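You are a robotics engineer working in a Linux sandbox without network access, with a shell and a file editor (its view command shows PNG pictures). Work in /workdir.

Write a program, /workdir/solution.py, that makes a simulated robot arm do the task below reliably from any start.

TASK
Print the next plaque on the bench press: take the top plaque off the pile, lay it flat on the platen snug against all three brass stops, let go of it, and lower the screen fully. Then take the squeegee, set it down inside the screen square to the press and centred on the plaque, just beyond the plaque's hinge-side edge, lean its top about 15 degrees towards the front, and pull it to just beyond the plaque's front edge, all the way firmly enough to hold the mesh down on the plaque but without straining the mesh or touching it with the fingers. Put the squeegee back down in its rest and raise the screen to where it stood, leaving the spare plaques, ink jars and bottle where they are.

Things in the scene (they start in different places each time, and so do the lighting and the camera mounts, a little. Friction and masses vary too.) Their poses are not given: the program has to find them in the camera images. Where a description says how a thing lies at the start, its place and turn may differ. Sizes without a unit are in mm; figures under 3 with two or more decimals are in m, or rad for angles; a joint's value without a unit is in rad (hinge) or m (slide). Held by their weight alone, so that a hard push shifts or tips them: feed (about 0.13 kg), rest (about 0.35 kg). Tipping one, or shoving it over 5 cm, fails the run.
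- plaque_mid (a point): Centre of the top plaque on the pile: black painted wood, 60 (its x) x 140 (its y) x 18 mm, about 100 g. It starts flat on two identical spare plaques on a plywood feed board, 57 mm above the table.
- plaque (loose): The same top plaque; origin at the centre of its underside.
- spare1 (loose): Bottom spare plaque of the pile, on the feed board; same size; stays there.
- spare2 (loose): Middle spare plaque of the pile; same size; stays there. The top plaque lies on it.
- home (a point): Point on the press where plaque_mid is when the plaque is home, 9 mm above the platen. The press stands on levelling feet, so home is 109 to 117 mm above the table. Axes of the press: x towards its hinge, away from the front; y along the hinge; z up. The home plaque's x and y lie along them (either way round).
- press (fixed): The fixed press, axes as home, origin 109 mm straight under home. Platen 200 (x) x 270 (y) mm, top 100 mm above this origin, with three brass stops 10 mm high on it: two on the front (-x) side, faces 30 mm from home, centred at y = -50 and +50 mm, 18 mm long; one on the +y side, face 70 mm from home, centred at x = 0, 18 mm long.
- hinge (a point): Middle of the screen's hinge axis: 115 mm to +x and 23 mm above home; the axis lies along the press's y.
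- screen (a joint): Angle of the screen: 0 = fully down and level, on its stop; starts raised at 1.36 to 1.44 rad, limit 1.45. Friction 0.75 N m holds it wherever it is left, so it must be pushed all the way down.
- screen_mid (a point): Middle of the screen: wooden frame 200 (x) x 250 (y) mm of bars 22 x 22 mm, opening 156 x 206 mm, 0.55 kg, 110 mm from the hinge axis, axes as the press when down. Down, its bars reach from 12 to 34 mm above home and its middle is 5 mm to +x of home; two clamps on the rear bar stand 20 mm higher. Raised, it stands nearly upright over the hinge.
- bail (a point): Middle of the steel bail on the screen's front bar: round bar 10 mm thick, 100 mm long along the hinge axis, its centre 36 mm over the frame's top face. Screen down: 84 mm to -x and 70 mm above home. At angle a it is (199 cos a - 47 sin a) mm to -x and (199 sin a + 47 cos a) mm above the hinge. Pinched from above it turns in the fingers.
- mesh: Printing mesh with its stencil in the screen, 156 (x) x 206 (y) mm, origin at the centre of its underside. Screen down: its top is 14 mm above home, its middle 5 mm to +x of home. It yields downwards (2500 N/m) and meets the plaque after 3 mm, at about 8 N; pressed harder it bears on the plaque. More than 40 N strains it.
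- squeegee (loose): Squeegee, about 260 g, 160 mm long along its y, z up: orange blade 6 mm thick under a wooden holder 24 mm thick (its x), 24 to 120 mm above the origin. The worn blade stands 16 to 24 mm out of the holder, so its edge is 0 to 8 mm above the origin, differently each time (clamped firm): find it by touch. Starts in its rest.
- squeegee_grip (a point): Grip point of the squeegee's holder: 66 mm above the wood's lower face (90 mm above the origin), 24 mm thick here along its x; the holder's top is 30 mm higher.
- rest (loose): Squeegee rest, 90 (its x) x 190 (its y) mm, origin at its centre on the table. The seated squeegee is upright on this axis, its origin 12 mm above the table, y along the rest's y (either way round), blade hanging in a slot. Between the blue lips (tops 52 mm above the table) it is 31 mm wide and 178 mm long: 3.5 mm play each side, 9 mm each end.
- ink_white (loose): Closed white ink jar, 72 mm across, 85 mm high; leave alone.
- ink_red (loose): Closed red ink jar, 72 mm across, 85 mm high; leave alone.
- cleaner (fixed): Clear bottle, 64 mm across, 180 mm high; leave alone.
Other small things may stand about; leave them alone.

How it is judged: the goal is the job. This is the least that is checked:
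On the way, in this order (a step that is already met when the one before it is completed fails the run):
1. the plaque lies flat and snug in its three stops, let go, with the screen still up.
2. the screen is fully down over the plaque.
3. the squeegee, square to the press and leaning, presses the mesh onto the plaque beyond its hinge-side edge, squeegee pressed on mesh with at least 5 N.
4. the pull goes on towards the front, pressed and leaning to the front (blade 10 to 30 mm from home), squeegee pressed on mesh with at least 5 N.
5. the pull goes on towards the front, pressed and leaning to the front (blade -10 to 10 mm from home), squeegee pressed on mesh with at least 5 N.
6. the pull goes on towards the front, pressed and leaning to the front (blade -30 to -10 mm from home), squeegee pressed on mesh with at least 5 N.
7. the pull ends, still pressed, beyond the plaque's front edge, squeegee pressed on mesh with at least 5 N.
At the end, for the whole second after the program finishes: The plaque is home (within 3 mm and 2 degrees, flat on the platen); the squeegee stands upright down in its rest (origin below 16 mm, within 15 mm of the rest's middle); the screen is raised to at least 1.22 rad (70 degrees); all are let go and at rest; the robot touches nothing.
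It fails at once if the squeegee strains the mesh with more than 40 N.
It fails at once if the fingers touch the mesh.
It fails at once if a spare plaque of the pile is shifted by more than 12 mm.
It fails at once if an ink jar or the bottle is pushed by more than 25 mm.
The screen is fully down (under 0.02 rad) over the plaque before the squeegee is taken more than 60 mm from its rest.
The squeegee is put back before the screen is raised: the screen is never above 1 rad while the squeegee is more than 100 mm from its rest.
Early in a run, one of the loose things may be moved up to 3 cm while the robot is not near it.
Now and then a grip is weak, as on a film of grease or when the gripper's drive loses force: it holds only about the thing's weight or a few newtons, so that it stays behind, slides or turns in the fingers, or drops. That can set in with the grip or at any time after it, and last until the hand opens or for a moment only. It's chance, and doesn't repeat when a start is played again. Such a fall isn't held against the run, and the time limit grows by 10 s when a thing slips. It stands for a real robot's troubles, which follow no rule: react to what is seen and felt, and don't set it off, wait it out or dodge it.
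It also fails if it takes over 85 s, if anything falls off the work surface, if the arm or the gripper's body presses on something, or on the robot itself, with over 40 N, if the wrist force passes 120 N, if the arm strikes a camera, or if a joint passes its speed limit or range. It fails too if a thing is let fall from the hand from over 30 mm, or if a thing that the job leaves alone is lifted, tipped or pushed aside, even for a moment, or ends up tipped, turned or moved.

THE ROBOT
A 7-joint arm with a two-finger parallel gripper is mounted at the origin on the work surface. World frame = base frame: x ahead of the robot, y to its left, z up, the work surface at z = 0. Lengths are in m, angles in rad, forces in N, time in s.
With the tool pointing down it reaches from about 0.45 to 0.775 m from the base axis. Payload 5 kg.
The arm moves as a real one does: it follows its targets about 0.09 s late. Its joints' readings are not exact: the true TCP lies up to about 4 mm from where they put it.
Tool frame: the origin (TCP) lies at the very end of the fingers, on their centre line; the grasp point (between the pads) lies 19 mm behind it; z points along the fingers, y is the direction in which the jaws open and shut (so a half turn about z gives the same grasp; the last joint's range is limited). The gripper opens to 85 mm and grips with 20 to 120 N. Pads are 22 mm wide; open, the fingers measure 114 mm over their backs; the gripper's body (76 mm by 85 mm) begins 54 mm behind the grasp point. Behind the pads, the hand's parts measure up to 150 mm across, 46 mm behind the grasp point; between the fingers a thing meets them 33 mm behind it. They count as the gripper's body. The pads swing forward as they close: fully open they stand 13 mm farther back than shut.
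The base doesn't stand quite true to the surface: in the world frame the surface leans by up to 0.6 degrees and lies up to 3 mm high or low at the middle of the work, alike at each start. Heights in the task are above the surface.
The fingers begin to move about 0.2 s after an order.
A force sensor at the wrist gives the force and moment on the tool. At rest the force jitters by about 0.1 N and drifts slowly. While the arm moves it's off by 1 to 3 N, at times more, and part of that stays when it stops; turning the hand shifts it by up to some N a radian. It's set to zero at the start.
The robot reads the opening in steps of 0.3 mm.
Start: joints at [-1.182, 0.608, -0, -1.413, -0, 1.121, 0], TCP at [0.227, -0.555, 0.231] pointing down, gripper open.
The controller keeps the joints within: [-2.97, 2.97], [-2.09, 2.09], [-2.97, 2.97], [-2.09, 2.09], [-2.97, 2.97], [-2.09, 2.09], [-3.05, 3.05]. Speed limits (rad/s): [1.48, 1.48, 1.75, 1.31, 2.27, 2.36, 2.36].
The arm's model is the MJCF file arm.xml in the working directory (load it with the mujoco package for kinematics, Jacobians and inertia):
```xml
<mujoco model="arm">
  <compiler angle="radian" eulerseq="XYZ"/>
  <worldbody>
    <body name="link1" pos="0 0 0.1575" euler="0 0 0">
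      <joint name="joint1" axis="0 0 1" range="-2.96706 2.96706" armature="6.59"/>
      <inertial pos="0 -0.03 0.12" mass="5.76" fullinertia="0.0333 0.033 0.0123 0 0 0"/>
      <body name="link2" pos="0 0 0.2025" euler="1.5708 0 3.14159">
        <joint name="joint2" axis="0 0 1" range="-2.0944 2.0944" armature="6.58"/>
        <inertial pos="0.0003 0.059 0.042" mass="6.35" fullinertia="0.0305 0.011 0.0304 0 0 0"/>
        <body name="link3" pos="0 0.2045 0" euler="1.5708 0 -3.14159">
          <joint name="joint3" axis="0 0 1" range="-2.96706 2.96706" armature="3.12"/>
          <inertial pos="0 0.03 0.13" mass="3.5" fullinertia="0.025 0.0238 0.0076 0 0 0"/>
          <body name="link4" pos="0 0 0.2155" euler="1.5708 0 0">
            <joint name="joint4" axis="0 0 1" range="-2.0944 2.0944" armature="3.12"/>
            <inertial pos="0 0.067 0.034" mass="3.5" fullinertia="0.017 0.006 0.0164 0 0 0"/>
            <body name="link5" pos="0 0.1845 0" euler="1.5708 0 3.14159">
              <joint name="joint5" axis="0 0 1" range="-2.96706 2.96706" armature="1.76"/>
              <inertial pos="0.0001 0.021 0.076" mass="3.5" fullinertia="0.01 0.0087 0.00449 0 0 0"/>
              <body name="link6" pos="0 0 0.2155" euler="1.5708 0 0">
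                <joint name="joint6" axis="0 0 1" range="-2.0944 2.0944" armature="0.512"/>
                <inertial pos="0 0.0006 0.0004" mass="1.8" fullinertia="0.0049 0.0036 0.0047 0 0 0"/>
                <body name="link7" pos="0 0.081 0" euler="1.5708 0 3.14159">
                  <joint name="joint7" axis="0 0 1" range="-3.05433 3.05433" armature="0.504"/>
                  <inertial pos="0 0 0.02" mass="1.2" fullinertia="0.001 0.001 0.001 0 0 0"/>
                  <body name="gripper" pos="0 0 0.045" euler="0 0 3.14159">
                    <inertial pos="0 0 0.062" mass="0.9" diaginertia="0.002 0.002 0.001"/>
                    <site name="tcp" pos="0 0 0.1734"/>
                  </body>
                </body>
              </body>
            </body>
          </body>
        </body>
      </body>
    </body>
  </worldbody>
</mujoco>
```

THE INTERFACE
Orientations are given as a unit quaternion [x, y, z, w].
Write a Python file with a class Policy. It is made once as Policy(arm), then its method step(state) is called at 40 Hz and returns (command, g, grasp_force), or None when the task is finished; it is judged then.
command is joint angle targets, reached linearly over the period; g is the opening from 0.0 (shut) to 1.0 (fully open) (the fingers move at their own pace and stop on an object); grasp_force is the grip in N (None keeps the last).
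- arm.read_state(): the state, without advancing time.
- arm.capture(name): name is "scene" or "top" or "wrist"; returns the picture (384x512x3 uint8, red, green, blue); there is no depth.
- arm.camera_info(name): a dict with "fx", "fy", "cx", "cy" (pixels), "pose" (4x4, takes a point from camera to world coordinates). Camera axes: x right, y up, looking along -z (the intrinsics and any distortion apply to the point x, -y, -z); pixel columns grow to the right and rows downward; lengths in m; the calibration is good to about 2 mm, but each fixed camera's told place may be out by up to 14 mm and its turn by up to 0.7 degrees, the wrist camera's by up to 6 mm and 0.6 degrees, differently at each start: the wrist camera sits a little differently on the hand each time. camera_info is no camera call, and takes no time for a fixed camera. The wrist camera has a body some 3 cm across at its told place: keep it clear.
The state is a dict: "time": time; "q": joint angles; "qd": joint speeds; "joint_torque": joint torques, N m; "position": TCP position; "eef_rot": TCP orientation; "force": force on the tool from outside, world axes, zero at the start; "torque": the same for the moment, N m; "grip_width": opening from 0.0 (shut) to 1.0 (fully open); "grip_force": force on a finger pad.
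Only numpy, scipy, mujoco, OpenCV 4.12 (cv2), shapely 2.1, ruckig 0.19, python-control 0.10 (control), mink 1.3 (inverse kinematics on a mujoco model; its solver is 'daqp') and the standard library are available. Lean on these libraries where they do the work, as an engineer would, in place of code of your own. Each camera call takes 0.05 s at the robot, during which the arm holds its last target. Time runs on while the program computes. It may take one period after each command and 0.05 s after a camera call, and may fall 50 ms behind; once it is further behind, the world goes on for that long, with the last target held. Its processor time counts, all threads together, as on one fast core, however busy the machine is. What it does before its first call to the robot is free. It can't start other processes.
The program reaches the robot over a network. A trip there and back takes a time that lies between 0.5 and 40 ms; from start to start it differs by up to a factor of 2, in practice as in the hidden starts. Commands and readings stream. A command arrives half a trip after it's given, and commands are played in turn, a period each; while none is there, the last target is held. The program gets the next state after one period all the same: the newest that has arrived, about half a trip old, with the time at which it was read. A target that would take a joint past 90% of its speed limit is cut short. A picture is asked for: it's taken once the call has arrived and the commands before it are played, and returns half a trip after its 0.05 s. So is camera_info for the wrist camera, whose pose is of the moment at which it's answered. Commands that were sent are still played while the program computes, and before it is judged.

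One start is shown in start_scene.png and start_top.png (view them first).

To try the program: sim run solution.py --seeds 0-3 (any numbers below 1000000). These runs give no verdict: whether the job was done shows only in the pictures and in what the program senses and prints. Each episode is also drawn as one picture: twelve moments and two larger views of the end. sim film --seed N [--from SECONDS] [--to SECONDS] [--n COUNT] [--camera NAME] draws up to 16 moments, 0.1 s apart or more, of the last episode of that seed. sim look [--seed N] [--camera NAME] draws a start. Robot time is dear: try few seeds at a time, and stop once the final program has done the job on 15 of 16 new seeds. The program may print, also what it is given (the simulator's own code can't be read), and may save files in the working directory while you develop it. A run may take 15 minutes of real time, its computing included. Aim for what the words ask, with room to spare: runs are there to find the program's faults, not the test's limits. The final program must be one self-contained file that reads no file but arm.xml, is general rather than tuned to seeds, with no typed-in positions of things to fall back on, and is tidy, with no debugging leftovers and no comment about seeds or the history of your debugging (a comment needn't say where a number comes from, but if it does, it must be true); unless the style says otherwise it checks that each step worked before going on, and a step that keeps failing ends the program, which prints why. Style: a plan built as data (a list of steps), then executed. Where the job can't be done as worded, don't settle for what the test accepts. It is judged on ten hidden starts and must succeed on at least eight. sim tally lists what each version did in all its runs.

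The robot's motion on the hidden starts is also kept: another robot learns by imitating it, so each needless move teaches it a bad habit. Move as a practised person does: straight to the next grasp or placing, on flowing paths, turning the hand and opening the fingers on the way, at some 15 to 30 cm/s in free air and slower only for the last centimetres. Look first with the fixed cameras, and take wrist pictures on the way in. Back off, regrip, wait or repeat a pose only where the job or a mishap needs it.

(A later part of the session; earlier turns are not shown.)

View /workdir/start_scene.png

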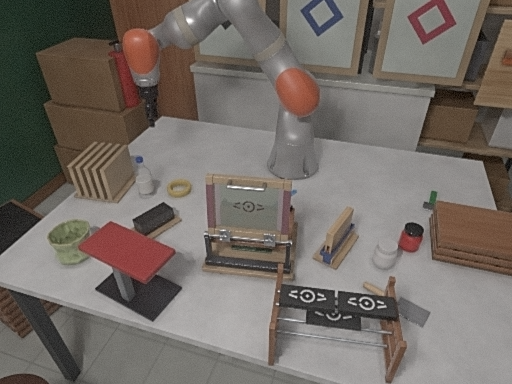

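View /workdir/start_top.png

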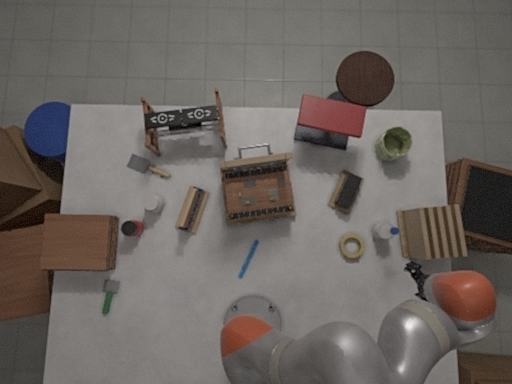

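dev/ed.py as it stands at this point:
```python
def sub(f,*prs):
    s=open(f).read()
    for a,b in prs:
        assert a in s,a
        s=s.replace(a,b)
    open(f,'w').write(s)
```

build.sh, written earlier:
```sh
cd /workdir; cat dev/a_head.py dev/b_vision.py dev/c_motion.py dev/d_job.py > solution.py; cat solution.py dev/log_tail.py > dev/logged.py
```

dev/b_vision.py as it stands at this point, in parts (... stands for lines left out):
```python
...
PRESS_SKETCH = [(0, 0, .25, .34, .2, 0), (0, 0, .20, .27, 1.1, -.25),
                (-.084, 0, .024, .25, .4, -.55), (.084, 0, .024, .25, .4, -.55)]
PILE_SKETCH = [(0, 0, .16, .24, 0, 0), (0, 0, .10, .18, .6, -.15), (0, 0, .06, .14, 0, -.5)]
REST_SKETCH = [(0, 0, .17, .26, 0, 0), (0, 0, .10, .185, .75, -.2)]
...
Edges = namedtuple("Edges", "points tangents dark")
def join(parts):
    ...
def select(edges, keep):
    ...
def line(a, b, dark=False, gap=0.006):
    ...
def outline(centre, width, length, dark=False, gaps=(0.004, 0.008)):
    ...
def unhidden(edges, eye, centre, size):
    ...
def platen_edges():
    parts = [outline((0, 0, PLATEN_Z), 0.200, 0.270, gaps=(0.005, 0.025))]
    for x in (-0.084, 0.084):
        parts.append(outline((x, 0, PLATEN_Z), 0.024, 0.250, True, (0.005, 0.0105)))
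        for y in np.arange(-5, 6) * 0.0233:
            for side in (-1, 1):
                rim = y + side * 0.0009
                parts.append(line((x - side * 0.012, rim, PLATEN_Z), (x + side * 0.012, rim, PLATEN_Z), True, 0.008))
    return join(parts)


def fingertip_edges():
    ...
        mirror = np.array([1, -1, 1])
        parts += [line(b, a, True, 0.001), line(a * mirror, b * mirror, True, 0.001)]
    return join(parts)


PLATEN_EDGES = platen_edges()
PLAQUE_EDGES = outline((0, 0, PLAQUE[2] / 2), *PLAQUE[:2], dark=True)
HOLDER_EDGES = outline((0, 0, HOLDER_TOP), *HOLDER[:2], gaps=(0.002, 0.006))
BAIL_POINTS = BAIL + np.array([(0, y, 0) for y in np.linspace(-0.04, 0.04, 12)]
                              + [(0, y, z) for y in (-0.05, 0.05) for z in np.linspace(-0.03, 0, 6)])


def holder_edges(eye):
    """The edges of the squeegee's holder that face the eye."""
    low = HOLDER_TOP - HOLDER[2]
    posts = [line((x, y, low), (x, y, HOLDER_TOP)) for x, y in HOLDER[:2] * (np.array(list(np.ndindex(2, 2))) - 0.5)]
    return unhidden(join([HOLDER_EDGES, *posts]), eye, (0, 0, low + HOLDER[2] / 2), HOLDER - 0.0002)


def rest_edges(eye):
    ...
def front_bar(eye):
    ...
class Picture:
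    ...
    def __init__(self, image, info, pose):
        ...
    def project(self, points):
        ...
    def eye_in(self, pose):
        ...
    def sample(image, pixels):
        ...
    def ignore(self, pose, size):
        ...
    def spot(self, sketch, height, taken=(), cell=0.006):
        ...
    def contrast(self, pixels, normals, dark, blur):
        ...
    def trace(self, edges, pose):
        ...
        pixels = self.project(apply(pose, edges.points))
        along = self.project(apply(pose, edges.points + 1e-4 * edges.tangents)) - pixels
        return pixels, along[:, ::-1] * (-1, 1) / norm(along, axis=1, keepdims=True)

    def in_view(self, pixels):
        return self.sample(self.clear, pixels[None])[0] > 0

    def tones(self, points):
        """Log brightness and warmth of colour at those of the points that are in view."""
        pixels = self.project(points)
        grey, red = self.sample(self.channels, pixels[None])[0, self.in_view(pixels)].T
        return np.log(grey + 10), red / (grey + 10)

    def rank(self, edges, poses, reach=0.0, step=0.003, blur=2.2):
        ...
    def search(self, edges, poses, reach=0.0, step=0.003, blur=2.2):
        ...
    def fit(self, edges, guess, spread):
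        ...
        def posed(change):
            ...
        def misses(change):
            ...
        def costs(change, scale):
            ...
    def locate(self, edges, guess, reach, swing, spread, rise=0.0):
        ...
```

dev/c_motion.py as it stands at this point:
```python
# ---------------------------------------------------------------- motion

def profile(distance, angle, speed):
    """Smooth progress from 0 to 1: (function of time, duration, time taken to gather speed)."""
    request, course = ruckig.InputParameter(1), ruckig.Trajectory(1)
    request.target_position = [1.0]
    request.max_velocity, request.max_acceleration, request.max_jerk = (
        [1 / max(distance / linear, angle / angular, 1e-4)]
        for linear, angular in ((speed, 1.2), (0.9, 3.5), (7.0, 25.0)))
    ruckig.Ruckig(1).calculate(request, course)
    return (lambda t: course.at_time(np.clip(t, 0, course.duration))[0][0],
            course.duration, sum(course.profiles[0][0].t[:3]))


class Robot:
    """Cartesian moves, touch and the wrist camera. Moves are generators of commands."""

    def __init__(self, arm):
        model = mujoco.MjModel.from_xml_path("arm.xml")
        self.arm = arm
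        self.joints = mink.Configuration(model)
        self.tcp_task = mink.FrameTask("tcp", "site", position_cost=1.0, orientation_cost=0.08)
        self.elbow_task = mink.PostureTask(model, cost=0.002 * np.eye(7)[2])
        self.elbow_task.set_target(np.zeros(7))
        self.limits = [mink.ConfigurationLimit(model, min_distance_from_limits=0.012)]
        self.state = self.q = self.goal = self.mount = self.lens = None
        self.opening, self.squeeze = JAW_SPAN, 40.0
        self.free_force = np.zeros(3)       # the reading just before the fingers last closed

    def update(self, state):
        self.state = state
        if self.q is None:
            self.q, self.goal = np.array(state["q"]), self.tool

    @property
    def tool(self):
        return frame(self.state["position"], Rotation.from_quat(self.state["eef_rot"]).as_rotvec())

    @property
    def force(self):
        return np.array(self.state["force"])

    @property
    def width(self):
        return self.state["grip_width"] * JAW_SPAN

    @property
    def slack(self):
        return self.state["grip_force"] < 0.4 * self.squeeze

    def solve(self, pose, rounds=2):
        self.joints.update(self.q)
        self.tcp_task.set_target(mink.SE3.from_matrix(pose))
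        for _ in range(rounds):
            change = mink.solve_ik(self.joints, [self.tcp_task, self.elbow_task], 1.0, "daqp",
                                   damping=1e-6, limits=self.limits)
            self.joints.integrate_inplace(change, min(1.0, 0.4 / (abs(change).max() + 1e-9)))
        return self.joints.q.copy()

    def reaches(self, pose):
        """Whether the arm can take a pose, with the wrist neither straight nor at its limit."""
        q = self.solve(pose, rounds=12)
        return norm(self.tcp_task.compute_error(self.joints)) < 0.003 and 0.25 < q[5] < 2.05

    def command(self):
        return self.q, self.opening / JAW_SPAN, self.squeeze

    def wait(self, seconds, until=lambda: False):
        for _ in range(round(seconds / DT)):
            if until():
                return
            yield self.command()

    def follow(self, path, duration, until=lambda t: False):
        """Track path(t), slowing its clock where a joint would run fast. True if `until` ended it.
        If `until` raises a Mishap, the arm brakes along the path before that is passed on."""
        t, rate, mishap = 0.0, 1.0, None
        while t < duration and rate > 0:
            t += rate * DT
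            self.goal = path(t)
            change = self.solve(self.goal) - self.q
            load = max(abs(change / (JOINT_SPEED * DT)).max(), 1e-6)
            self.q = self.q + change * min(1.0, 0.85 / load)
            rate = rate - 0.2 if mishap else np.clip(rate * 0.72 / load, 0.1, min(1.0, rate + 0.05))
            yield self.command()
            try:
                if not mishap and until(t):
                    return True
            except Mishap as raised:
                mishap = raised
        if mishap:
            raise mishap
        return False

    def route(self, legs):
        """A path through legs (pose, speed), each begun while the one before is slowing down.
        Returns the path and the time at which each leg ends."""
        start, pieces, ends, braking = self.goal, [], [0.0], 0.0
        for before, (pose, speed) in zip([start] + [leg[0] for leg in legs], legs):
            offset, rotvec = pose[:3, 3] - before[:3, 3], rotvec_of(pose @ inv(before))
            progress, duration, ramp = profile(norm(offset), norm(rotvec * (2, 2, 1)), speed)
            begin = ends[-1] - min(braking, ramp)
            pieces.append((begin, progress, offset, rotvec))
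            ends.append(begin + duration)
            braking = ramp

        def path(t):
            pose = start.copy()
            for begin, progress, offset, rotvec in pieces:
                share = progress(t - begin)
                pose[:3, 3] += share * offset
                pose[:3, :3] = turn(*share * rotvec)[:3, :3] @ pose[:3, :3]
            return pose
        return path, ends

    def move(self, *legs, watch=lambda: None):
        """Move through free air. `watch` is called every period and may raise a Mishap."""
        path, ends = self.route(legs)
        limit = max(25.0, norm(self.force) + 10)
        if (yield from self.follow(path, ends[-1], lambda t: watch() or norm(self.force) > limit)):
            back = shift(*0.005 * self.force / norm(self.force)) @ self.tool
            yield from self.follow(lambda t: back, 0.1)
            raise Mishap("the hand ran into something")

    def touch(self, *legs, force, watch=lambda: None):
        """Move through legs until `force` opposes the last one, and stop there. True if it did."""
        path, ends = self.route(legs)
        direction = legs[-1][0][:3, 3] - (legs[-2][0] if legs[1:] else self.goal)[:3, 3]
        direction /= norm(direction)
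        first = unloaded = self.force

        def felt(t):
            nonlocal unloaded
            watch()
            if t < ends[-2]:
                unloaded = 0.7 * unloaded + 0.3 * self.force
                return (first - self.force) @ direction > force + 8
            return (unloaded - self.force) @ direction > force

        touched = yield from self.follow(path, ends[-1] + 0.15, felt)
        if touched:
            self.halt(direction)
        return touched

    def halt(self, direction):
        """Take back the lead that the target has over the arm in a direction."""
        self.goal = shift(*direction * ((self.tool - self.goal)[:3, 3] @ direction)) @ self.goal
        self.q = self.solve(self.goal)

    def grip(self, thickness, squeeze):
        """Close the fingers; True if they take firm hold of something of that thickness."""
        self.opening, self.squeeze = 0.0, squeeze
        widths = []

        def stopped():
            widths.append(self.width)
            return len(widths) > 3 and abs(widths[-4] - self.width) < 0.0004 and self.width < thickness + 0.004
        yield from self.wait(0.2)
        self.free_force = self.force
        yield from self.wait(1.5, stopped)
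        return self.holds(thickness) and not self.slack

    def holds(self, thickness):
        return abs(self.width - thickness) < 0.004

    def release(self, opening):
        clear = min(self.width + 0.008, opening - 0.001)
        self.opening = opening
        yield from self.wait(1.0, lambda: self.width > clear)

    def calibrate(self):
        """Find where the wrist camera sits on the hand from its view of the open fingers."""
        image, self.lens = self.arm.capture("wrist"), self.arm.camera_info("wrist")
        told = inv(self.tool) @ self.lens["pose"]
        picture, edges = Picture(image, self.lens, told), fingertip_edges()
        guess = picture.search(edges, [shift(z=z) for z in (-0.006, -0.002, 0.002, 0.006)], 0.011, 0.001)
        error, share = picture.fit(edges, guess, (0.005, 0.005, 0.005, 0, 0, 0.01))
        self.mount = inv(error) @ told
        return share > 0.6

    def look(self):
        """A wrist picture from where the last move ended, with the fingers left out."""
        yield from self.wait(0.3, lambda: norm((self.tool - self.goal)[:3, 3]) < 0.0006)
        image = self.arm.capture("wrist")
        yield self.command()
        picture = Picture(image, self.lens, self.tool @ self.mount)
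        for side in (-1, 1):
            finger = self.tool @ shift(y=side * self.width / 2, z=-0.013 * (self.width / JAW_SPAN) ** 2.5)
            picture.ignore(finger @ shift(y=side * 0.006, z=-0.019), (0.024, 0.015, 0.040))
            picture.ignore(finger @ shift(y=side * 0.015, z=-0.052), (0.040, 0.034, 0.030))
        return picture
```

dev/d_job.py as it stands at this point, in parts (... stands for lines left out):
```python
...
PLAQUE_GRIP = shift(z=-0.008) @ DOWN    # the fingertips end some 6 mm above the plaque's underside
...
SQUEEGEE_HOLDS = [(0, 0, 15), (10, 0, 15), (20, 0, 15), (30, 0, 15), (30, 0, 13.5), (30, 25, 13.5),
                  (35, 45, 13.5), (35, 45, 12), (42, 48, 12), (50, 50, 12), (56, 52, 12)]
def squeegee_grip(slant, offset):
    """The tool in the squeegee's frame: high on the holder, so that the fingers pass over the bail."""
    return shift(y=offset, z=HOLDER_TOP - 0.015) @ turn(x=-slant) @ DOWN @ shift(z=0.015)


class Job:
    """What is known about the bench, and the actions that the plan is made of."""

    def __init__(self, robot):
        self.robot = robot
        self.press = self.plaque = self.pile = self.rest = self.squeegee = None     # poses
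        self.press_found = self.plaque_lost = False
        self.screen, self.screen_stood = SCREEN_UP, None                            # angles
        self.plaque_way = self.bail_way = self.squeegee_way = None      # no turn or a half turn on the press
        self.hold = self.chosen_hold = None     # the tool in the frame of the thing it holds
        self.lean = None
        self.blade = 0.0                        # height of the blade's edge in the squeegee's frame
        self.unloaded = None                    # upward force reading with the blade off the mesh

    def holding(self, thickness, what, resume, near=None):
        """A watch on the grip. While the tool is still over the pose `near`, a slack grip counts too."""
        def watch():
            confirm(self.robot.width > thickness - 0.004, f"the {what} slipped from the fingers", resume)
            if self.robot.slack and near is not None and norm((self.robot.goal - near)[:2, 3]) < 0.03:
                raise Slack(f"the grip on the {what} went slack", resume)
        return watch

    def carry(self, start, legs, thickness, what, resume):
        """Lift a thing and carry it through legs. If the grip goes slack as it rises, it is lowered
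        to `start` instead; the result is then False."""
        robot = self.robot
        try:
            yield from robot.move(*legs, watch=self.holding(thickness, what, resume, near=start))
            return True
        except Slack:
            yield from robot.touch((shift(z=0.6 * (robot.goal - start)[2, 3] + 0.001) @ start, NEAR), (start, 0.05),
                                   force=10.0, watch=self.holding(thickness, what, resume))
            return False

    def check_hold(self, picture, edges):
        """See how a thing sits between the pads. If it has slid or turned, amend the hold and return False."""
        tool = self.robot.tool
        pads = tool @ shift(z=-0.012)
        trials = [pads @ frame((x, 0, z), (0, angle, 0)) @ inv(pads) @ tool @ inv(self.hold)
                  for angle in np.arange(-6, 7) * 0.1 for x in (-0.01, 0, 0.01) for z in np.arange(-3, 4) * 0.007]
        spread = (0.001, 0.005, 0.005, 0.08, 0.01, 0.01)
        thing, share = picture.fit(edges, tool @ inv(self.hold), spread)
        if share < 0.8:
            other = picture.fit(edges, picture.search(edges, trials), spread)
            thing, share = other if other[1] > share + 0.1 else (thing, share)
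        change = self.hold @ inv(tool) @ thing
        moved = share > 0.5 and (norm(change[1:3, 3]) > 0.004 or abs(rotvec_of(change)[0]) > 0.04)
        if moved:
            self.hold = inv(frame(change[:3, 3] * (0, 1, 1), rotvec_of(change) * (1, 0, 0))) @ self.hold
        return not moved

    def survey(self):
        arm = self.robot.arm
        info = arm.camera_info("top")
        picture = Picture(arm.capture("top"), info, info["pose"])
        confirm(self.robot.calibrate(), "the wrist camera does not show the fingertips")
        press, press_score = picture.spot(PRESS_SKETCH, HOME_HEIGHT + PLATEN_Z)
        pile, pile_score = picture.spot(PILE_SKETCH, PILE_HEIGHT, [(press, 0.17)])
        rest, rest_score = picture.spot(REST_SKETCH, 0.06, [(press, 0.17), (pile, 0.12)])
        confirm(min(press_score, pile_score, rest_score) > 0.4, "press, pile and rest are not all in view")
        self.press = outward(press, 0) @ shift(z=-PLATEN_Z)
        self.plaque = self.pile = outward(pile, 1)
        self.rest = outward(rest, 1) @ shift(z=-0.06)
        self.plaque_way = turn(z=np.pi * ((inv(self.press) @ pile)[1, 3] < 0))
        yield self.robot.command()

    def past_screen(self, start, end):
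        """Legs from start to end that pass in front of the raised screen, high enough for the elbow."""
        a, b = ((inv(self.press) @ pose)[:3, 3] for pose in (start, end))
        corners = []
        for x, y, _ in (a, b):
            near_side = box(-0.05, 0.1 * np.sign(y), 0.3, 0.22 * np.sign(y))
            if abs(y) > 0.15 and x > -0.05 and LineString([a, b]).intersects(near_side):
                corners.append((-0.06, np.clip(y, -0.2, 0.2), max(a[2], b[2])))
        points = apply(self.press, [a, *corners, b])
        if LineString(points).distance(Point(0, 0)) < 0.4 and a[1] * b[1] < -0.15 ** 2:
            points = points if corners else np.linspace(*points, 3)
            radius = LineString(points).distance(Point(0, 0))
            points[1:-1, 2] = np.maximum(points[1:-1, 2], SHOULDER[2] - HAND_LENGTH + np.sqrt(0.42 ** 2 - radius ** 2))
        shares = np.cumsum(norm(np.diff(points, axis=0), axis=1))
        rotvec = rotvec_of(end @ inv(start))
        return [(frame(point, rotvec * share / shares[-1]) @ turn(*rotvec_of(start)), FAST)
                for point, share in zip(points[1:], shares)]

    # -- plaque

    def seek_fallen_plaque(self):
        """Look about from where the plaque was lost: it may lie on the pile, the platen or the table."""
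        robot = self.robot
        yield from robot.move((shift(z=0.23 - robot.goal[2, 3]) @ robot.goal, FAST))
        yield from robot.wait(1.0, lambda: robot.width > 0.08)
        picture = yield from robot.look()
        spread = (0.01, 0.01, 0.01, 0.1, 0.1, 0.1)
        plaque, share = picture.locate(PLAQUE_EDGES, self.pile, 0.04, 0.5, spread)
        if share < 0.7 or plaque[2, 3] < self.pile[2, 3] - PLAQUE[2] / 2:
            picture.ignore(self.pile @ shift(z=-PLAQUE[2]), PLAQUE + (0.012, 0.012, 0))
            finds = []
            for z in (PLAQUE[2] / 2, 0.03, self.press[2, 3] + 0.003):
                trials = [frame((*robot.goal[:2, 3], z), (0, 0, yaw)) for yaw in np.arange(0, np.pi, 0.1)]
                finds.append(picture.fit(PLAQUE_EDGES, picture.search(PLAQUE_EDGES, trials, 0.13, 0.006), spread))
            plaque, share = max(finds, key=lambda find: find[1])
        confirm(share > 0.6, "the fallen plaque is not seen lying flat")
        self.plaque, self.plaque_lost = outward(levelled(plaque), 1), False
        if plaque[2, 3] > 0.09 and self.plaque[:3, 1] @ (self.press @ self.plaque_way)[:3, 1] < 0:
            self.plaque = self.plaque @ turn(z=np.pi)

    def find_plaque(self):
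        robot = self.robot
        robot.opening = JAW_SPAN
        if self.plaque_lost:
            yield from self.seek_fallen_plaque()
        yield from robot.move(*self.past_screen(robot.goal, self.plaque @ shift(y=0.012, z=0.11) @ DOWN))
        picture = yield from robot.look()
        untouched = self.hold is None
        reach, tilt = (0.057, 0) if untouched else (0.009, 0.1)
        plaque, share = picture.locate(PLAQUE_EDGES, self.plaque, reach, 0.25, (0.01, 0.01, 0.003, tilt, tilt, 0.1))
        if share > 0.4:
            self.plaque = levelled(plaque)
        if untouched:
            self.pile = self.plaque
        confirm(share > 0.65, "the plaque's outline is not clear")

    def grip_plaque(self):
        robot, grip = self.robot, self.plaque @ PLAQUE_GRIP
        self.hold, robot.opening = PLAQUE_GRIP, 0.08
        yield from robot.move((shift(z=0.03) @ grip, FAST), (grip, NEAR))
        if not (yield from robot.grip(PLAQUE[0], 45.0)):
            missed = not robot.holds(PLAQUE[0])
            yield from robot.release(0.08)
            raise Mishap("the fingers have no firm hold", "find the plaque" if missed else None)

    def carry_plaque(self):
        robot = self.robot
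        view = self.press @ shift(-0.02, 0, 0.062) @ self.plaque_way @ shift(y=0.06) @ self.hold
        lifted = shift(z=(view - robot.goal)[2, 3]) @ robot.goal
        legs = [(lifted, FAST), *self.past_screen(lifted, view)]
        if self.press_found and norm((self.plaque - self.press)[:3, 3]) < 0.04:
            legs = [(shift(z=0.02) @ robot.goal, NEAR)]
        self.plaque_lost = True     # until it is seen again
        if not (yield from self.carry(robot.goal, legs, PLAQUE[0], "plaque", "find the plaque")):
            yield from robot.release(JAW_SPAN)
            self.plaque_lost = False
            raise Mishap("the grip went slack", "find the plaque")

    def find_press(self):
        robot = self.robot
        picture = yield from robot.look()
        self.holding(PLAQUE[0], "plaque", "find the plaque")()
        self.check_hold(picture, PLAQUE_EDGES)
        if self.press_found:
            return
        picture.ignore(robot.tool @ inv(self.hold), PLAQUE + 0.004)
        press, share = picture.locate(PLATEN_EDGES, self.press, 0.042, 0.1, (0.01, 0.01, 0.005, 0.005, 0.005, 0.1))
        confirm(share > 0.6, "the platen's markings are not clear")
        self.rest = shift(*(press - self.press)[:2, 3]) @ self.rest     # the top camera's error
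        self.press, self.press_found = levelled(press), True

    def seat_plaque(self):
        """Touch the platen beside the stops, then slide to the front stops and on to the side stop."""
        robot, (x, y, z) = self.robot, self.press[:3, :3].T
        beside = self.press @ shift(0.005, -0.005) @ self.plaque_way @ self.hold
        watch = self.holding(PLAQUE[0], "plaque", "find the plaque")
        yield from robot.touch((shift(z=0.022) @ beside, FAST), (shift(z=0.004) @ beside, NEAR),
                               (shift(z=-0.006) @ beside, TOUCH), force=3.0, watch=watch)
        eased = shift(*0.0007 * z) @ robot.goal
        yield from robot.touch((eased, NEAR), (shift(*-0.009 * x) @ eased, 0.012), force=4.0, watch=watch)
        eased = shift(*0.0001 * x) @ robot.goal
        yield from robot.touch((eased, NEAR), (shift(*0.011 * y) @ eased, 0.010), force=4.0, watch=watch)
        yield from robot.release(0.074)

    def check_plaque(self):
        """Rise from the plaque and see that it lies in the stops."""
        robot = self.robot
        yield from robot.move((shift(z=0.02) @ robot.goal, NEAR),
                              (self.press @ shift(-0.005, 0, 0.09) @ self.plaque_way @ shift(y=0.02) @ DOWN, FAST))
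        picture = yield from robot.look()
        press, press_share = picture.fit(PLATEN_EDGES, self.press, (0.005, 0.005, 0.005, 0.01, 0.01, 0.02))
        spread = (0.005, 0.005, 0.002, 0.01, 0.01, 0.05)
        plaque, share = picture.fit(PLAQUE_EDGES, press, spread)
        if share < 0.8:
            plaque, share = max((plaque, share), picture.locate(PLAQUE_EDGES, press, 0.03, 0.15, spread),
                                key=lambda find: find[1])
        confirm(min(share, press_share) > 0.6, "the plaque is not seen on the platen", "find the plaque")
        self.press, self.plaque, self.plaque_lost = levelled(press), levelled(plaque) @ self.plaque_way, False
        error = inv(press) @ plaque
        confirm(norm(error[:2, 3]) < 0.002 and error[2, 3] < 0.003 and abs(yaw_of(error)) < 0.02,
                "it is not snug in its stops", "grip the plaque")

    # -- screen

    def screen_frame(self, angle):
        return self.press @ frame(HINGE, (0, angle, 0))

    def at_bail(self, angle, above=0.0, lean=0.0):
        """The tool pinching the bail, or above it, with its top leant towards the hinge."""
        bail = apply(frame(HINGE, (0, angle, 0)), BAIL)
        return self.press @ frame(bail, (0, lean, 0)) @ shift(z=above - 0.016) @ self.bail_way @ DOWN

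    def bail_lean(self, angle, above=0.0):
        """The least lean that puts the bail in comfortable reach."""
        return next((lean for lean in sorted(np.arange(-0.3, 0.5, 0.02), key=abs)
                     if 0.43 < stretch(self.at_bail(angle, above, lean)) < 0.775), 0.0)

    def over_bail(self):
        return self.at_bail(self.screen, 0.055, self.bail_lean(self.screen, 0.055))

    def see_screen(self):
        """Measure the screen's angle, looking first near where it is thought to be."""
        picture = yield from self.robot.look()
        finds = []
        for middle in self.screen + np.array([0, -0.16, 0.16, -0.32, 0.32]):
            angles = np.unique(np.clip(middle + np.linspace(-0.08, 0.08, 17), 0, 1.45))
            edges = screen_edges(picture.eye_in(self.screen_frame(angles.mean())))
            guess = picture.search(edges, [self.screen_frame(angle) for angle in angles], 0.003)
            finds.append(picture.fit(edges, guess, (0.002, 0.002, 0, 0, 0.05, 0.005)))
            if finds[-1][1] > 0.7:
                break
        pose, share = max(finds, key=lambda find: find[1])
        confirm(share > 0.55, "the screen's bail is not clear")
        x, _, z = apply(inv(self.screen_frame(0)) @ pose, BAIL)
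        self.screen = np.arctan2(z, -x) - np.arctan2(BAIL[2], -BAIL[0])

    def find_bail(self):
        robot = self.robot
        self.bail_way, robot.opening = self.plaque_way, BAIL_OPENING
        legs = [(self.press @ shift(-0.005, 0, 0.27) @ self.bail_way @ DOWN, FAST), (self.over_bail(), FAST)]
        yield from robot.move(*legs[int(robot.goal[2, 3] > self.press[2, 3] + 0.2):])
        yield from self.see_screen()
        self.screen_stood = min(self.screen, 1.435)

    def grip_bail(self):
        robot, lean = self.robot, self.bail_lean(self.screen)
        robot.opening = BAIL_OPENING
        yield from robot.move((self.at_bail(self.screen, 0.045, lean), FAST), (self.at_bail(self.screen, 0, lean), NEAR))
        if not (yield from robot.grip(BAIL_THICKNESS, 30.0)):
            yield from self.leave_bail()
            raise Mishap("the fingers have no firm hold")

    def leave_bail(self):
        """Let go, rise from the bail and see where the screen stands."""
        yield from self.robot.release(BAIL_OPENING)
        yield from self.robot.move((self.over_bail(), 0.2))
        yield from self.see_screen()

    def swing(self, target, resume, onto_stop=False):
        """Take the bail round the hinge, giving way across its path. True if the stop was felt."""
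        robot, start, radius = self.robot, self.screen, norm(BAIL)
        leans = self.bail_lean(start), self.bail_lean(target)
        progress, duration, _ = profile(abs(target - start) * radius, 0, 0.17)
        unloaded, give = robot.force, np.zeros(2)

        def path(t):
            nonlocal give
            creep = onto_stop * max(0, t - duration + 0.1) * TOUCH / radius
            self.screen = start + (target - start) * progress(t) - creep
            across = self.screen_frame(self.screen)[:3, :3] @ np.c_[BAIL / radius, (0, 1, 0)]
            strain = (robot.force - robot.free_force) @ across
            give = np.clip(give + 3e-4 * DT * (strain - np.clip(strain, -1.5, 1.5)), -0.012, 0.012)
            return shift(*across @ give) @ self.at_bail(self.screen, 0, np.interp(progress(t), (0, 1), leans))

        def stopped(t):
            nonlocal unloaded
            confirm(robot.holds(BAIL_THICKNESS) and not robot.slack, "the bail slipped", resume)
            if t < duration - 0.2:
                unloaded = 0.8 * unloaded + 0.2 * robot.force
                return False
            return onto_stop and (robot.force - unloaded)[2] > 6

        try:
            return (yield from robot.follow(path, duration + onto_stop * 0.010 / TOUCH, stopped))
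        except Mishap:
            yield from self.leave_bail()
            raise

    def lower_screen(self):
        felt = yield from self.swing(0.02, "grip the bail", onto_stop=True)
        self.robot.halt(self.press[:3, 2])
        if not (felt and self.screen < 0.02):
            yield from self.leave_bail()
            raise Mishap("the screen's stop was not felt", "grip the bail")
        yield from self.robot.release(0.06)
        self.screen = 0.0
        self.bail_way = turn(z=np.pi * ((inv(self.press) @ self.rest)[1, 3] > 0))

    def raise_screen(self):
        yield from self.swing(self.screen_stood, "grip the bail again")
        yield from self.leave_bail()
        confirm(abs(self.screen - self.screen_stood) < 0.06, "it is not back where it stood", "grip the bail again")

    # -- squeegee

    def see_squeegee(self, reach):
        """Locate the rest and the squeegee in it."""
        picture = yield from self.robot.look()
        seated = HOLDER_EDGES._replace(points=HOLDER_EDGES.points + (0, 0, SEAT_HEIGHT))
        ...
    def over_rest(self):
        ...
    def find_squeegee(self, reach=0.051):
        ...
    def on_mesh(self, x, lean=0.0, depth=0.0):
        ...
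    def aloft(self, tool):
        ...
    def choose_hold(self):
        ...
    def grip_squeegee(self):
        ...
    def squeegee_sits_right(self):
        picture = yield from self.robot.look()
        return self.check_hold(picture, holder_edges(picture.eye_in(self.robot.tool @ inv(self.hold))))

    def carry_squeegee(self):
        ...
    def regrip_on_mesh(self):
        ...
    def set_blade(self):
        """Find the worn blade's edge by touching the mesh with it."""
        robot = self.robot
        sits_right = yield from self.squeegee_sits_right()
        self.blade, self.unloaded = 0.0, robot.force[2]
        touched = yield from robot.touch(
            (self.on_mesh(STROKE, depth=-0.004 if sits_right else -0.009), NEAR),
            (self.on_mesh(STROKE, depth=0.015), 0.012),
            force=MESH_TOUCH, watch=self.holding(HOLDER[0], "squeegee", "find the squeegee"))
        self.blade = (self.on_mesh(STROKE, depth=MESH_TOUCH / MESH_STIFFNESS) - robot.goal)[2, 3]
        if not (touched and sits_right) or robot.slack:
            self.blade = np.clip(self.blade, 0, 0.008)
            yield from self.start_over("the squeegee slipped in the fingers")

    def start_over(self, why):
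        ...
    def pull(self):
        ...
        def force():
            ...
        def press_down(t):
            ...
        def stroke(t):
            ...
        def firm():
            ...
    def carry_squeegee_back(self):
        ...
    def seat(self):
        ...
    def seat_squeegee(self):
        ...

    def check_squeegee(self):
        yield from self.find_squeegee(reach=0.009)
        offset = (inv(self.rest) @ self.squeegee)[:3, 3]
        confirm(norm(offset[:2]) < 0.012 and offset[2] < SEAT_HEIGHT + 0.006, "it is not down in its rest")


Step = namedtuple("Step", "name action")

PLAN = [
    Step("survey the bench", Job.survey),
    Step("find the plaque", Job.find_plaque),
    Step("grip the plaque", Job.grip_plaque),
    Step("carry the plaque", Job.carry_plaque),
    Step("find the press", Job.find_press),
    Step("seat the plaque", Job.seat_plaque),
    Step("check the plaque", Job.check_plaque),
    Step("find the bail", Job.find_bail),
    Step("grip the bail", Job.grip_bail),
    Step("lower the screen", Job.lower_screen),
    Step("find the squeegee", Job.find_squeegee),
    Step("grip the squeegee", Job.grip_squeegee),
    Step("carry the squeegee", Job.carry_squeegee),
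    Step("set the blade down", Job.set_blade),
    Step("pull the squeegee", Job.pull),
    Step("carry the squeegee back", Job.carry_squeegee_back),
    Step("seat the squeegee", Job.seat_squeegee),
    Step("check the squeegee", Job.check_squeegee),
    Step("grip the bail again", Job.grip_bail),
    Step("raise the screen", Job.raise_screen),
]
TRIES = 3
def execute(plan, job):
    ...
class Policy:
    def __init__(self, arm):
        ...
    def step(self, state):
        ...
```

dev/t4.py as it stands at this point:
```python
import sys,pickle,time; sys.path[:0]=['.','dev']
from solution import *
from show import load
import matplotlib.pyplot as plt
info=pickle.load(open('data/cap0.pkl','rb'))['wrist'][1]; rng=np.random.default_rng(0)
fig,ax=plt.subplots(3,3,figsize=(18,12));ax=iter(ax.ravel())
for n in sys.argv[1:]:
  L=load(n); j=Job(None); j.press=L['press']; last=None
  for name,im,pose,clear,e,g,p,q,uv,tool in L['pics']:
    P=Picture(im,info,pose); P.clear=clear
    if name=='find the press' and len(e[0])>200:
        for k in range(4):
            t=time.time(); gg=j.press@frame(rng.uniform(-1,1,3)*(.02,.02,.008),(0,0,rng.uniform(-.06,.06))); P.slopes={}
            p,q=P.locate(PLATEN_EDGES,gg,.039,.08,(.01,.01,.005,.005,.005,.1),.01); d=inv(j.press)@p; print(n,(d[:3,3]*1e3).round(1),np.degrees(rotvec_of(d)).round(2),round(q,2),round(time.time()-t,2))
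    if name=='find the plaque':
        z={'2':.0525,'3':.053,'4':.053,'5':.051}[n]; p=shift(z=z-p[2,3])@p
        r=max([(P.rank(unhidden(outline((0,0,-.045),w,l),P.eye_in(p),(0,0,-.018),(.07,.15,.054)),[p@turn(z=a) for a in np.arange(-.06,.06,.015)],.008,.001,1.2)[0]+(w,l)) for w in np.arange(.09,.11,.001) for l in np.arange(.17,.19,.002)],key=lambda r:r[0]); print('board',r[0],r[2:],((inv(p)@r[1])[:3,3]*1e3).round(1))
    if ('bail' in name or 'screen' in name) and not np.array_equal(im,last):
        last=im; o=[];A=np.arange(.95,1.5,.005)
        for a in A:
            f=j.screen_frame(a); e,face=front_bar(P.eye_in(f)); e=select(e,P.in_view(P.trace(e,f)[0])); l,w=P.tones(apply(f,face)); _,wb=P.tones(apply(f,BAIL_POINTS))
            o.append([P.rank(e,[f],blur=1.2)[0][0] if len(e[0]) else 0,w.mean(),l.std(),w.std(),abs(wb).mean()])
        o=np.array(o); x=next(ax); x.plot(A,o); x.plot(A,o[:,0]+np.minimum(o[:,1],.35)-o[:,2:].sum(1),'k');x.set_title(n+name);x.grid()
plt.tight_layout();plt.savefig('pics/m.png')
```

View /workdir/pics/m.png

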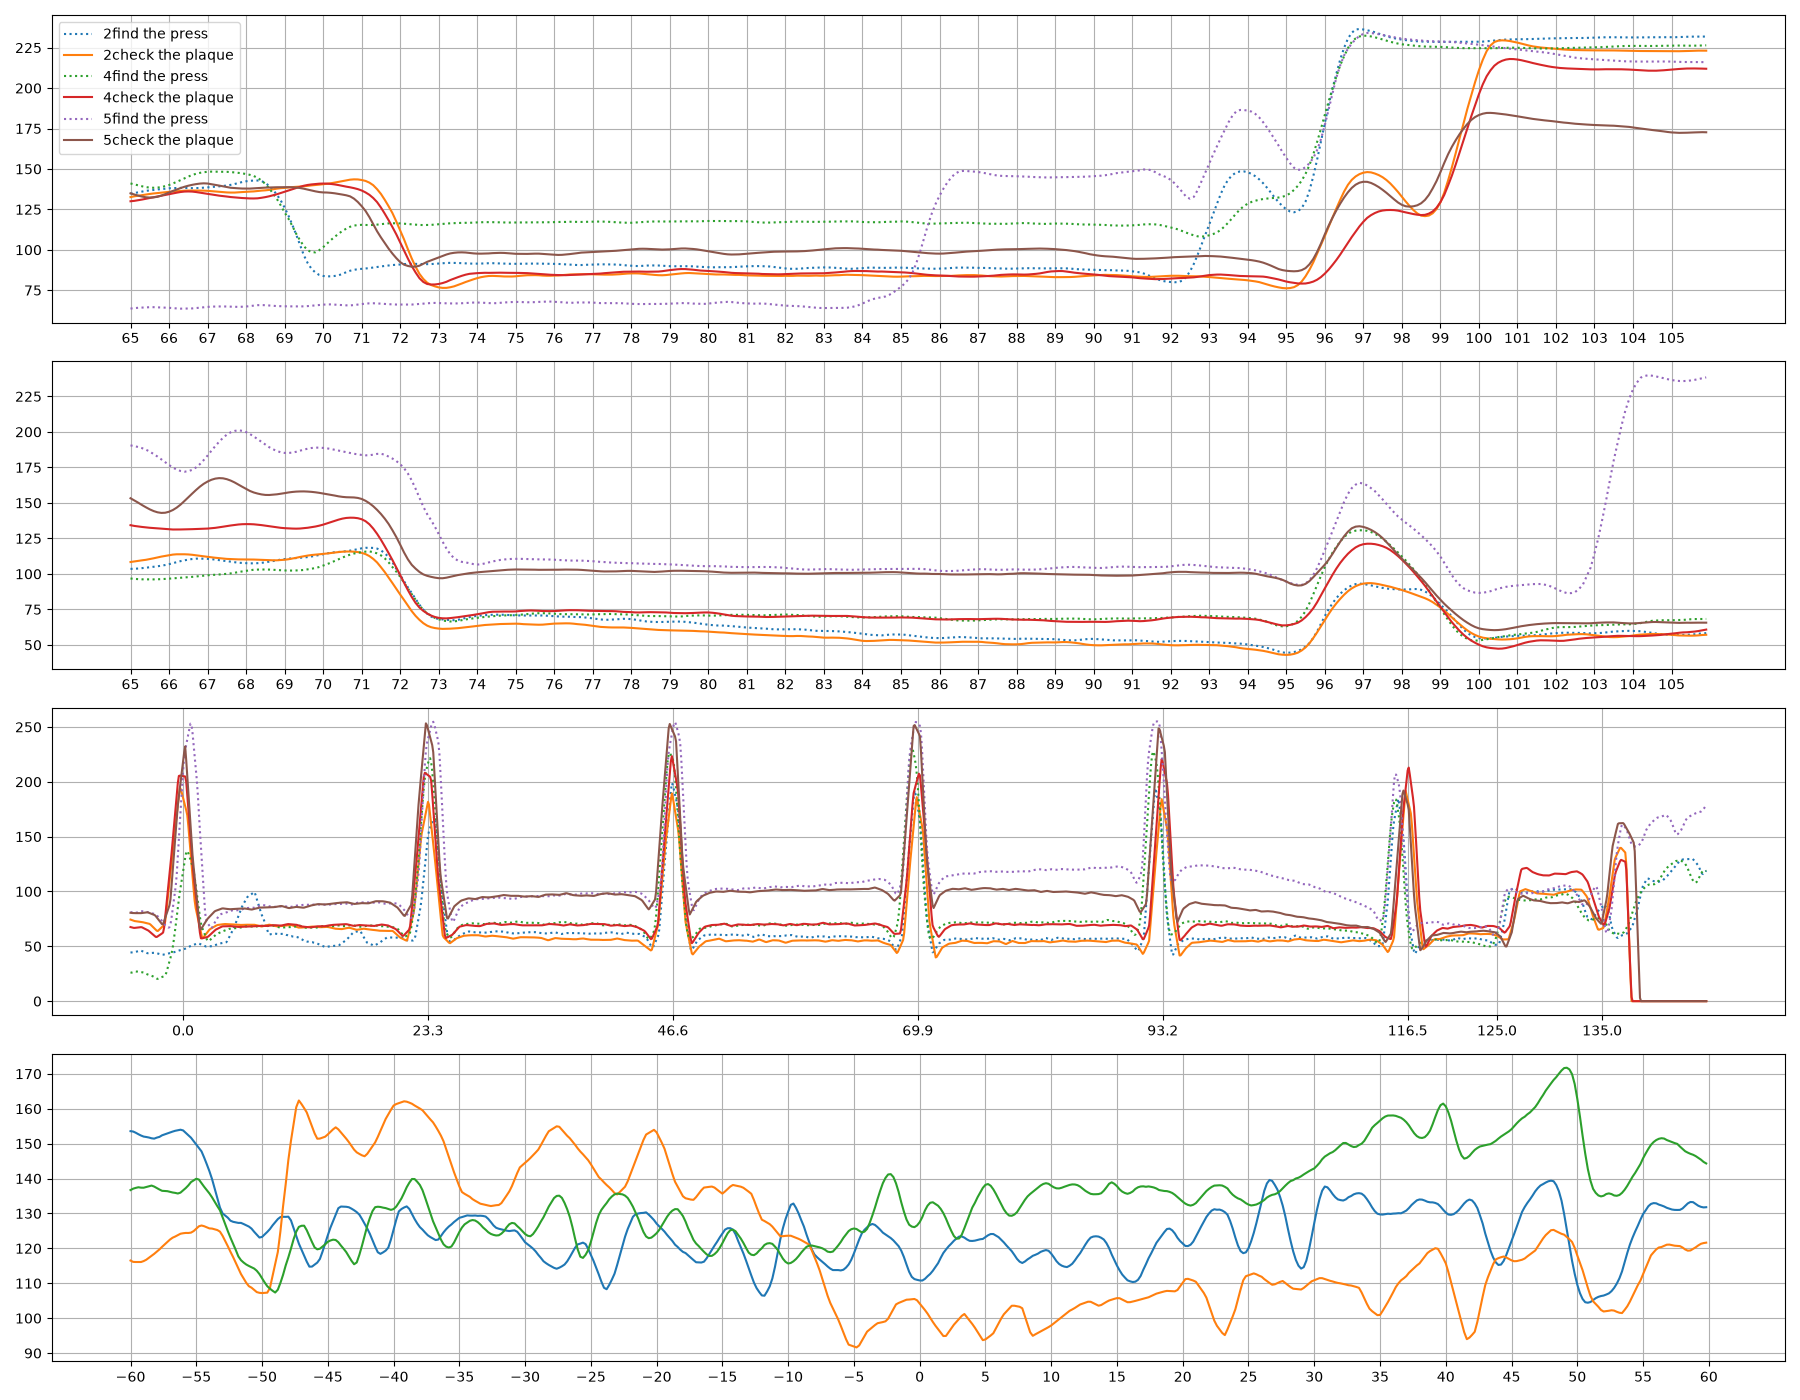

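```bash
cd /workdir; python - <<'E'
import sys; sys.path.insert(0,'dev')
from ed import sub
sub('dev/b_vision.py',("""    parts = [outline((0, 0, PLATEN_Z), 0.200, 0.270, gaps=(0.005, 0.025))]
    for x in (-0.084, 0.084):
        parts.append(outline((x, 0, PLATEN_Z), 0.024, 0.250, True, (0.005, 0.0105)))
""","""    \"\"\"The platen's rim, and the two black rulers with white ticks that lie on it.\"\"\"
    parts = [outline((0, 0, PLATEN_Z), 0.199, 0.270, gaps=(0.004, 0.0105))]
    for x in (-0.084, 0.084):
        ruler = outline((x, 0, PLATEN_Z), 0.024, 0.253, True, (0.004, 0.0105))
        parts.append(select(ruler, abs(ruler.points[:, 0]) < 0.095))    # its outer edge is too like the rim
"""),("*HOLDER[:2], gaps=(0.002, 0.006))","*HOLDER_FACES, gaps=(0.002, 0.006))"),
("HOLDER_EDGES = out","HOLDER_FACES = HOLDER[:2] - 0.0004  # less the rounding of the edges\nHOLDER_EDGES = out"),("for x, y in HOLDER[:2] *","for x, y in HOLDER_FACES *"),("HOLDER - 0.0002)","HOLDER - 0.0006)"))
sub('dev/c_motion.py',("(speed, 1.2), (0.9, 3.5), (7.0, 25.0)","(speed, 1.45), (0.9, 4.0), (7.0, 30.0)"))
s=open('dev/d_job.py').read()
a=s.index("    def see_screen("); b=s.index("    def swing(")
s=s[:a]+'''    def see_screen(self, doubt):
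        """Measure the screen's angle, which is within `doubt` of what it is thought to be."""
        picture = yield from self.robot.look()

        def likeness(angle):
            """High where the front bar shows sharp edges and an even wood colour, and the bail is grey."""
            pose = self.screen_frame(angle)
            edges, face = front_bar(picture.eye_in(pose))
            edges = select(edges, picture.in_view(picture.trace(edges, pose)[0]))
            wood, steel = picture.warmth(apply(pose, face)), picture.warmth(apply(pose, BAIL_POINTS))
            if min(len(edges.points), len(wood), len(steel)) < 4:
                return -1.0
            sharpness = picture.rank(edges, [pose], blur=1.2)[0][0]
            return sharpness + min(wood.mean(), 0.22) - 2 * (wood.std() + abs(steel).mean())

        angles = np.arange(max(self.screen - doubt, -0.02), min(self.screen + doubt, 1.462), 0.005)
        scores = np.array([likeness(angle) for angle in angles]) - 0.2 * abs(angles - self.screen)
        confirm(scores.max() > 0.2, "the screen's front bar is not clear")
        self.screen = angles[scores.argmax()]

    def find_bail(self):
        self.bail_way, self.robot.opening = self.plaque_way, BAIL_OPENING
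        legs = [(self.over_bail(), FAST)]
        if self.robot.goal[2, 3] < self.press[2, 3] + 0.2:
            legs.insert(0, (self.press @ shift(-0.005, 0, 0.27) @ self.bail_way @ DOWN, FAST))
        yield from self.robot.move(*legs)
        yield from self.see_screen(0.07)
        self.screen_stood = min(self.screen, 1.43)

    def leave_bail(self):
        """Let go, rise from the bail and see where the screen stands."""
        yield from self.robot.release(BAIL_OPENING)
        yield from self.robot.move((self.over_bail(), 0.2))
        yield from self.see_screen(0.4)

    def grip_bail(self):
        robot, lean = self.robot, self.bail_lean(self.screen)
        robot.opening = BAIL_OPENING
        yield from robot.move((self.at_bail(self.screen, 0.045, lean), FAST), (self.at_bail(self.screen, 0, lean), NEAR))
        confirm((yield from robot.grip(BAIL_THICKNESS, 25.0)), "the fingers have no firm hold")

'''+s[b:]
a=s.index("        try:\n            return (yield from robot.follow(path, duration + onto"); b=s.index("    # -- squeegee")
s=s[:a]+'''        return (yield from robot.follow(path, duration + onto_stop * 0.016 / TOUCH, stopped))

    def lower_screen(self):
        felt = yield from self.swing(0.005, onto_stop=True)
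        self.robot.halt(self.press[:3, 2])
        confirm(felt and self.screen < 0.03, "the screen's stop was not felt")
        yield from self.robot.release(0.06)
        self.screen = 0.0

    def raise_screen(self):
        yield from self.swing(self.screen_stood)
        yield from self.leave_bail()
        confirm(abs(self.screen - self.screen_stood) < 0.06, "it is not back where it stood")

'''+s[b:]
a=s.index("Step = namedtuple"); b=s.index("class Policy")
s=s[:a]+'''# After a mishap the step's remedy is run, if it has one, and the plan goes on from the step named
# by the mishap, or else by `retry_from`, or else from the step itself.
Step = namedtuple("Step", "name action remedy retry_from", defaults=(None, None))

PLAN = [
    Step("survey the bench", Job.survey),
    Step("find the plaque", Job.find_plaque),
    Step("grip the plaque", Job.grip_plaque),
    Step("carry the plaque", Job.carry_plaque),
    Step("find the press", Job.find_press),
    Step("seat the plaque", Job.seat_plaque),
    Step("check the plaque", Job.check_plaque),
    Step("find the bail", Job.find_bail),
    Step("grip the bail", Job.grip_bail, Job.leave_bail),
    Step("lower the screen", Job.lower_screen, Job.leave_bail, "grip the bail"),
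    Step("find the squeegee", Job.find_squeegee),
    Step("grip the squeegee", Job.grip_squeegee),
    Step("carry the squeegee", Job.carry_squeegee),
    Step("set the blade down", Job.set_blade),
    Step("pull the squeegee", Job.pull),
    Step("carry the squeegee back", Job.carry_squeegee_back),
    Step("seat the squeegee", Job.seat_squeegee),
    Step("check the squeegee", Job.check_squeegee),
    Step("grip the bail again", Job.grip_bail, Job.leave_bail),
    Step("raise the screen", Job.raise_screen, Job.leave_bail, "grip the bail again"),
]
TRIES = 3


def execute(plan, job):
    """Run the steps in turn; one that keeps failing ends the run."""
    names, failures = [step.name for step in plan], Counter()
    index, remedy = 0, None
    while index < len(plan):
        step = plan[index]
        try:
            if remedy:
                yield from remedy(job)
            yield from step.action(job)
            index, remedy = index + 1, None
        except Mishap as mishap:
            failures[step.name] += 1
            if failures[step.name] >= TRIES:
                print(f"Stopped: could not {step.name}: {mishap}.")
                return
            print(f"Trying again to {step.name}: {mishap}.")
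            index, remedy = names.index(mishap.resume or step.retry_from or step.name), step.remedy
    print("The plaque is printed.")


'''+s[b:]
open('dev/d_job.py','w').write(s)
sub('dev/b_vision.py',('''    def tones(self, points):
        """Log brightness and warmth of colour at''','''    def warmth(self, points):
        """How much redder than blue the picture is at'''),("return np.log(grey + 10), red","return red"))
sub('dev/d_job.py',("target, resume, onto_stop","target, onto_stop"),('"the bail slipped", resume)','"the bail slipped")'),
("""        if share > 0.4:
            self.plaque = levelled(plaque)
""","""        # Spares that stick out below make the outline larger, so the lower reading of the height is the truer.
        fits = [picture.fit(select(PLAQUE_EDGES, PLAQUE_EDGES.tangents[:, axis] != 0), plaque,
                            (0.003, 0.003, 0.005, 0, 0, 0.03)) for axis in (0, 1)]
        share = np.mean([share for _, share in fits])
        if share > 0.4:
            self.plaque = levelled(plaque)
            self.plaque[2, 3] = min(pose[2, 3] for pose, _ in fits)
"""),("plaque, share = picture.locate(PLAQUE_EDGES, self.plaque, reach","plaque, _ = picture.locate(PLAQUE_EDGES, self.plaque, reach"),("share > 0.65","share > 0.6"),
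("shift(y=0.06) @ self.hold","shift(y=0.045) @ self.hold"),("shift(-0.02, 0, 0.062)","shift(-0.015, 0, 0.062)"),
("0.042, 0.1, (0.01, 0.01, 0.005, 0.005, 0.005, 0.1))","0.039, 0.08,\n                                      (0.01, 0.01, 0.005, 0.005, 0.005, 0.1), rise=0.01)"),
("depth=-0.004 if sits_right else -0.009","depth=-0.006 if sits_right else -0.01"),
("def check_hold(self, picture, edges):","def check_hold(self, picture, edges, tolerance):"),("> 0.004 or abs(rotvec_of(change)[0]) > 0.04","> tolerance or abs(rotvec_of(change)[0]) > 0.05"),
("check_hold(picture, PLAQUE_EDGES)","check_hold(picture, PLAQUE_EDGES, 0.002)"),("inv(self.hold))))","inv(self.hold))), 0.0065)"),
("""        offset = (inv(self.rest)""","""        self.bail_way = turn(z=np.pi * ((inv(self.press) @ self.rest)[1, 1] < 0))
        offset = (inv(self.rest)"""))
s=open('dev/t4.py').read()
s=s[:s.index("    if name=='find the plaque'")]+'''    if name=='find the plaque' and len(e[0])==66:
        print('pile',p[2,3],[(round(r[0][2,3],4),r[1]) for r in [P.fit(select(PLAQUE_EDGES, PLAQUE_EDGES.tangents[:, a] != 0), p,(0.003, 0.003, 0.005, 0, 0, 0.03)) for a in (0,1)]])
'''
open('dev/t4.py','w').write(s)
E
sh dev/build.sh; python dev/t4.py 2 3 4 5 2>&1 | grep -v -i warn
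```

```text
pile 0.052484908918720596 [(np.float64(0.0529), np.float64(1.0)), (np.float64(0.0503), np.float64(1.0))]
2 [ 0.1 -0.   0.4] [-0.    0.01  0.27] 0.74 0.15
2 [ 0.2 -0.   0.4] [-0.    0.    0.27] 0.74 0.15
2 [1.  0.9 0.4] [ 0.09  0.18 -0.25] 0.79 0.15
2 [1.  0.9 0.4] [ 0.08  0.18 -0.25] 0.79 0.14
pile 0.0548922960199557 [(np.float64(0.0555), np.float64(0.9)), (np.float64(0.0513), np.float64(1.0))]
3 [ 7.7  8.1 -5.1] [ 0.01  0.27 -1.21] 0.81 0.21
3 [ 7.7  8.1 -5.1] [ 0.01  0.26 -1.22] 0.81 0.17
3 [ 7.7  8.1 -5. ] [ 0.03  0.27 -1.21] 0.81 0.16
3 [ 7.7  8.1 -5.1] [ 0.01  0.26 -1.21] 0.81 0.16
3 [ 7.4  7.9 -5.1] [-0.    0.21 -1.12] 0.78 0.19
3 [ 7.4  7.8 -5. ] [ 0.02  0.22 -1.1 ] 0.78 0.17
3 [ 7.4  7.9 -5.1] [ 0.    0.21 -1.12] 0.78 0.15
3 [ 7.4  7.8 -5.1] [-0.    0.22 -1.1 ] 0.79 0.16
pile 0.05775713874992866 [(np.float64(0.0585), np.float64(0.9666666666666667)), (np.float64(0.0506), np.float64(1.0))]
4 [ 0.3 -0.1  0.5] [ 0.13 -0.14  0.35] 0.66 0.14
4 [ 0.3 -0.1  0.6] [ 0.14 -0.1   0.32] 0.67 0.15
4 [ 0.2 -0.1  0.8] [ 0.15 -0.08  0.33] 0.65 0.14
4 [ 0.2 -0.1  0.8] [ 0.15 -0.08  0.33] 0.66 0.13
pile 0.05436094837850409 [(np.float64(0.0548), np.float64(1.0)), (np.float64(0.0476), np.float64(1.0))]
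5 [-0.4 -0.3 -0.2] [-0.06 -0.12 -0.4 ] 0.83 0.15
5 [-0.4 -0.3 -0.2] [-0.06 -0.12 -0.4 ] 0.83 0.16
5 [-0.4 -0.3 -0.2] [-0.06 -0.11 -0.41] 0.84 0.15
5 [-0.4 -0.3 -0.2] [-0.06 -0.12 -0.4 ] 0.83 0.14
```

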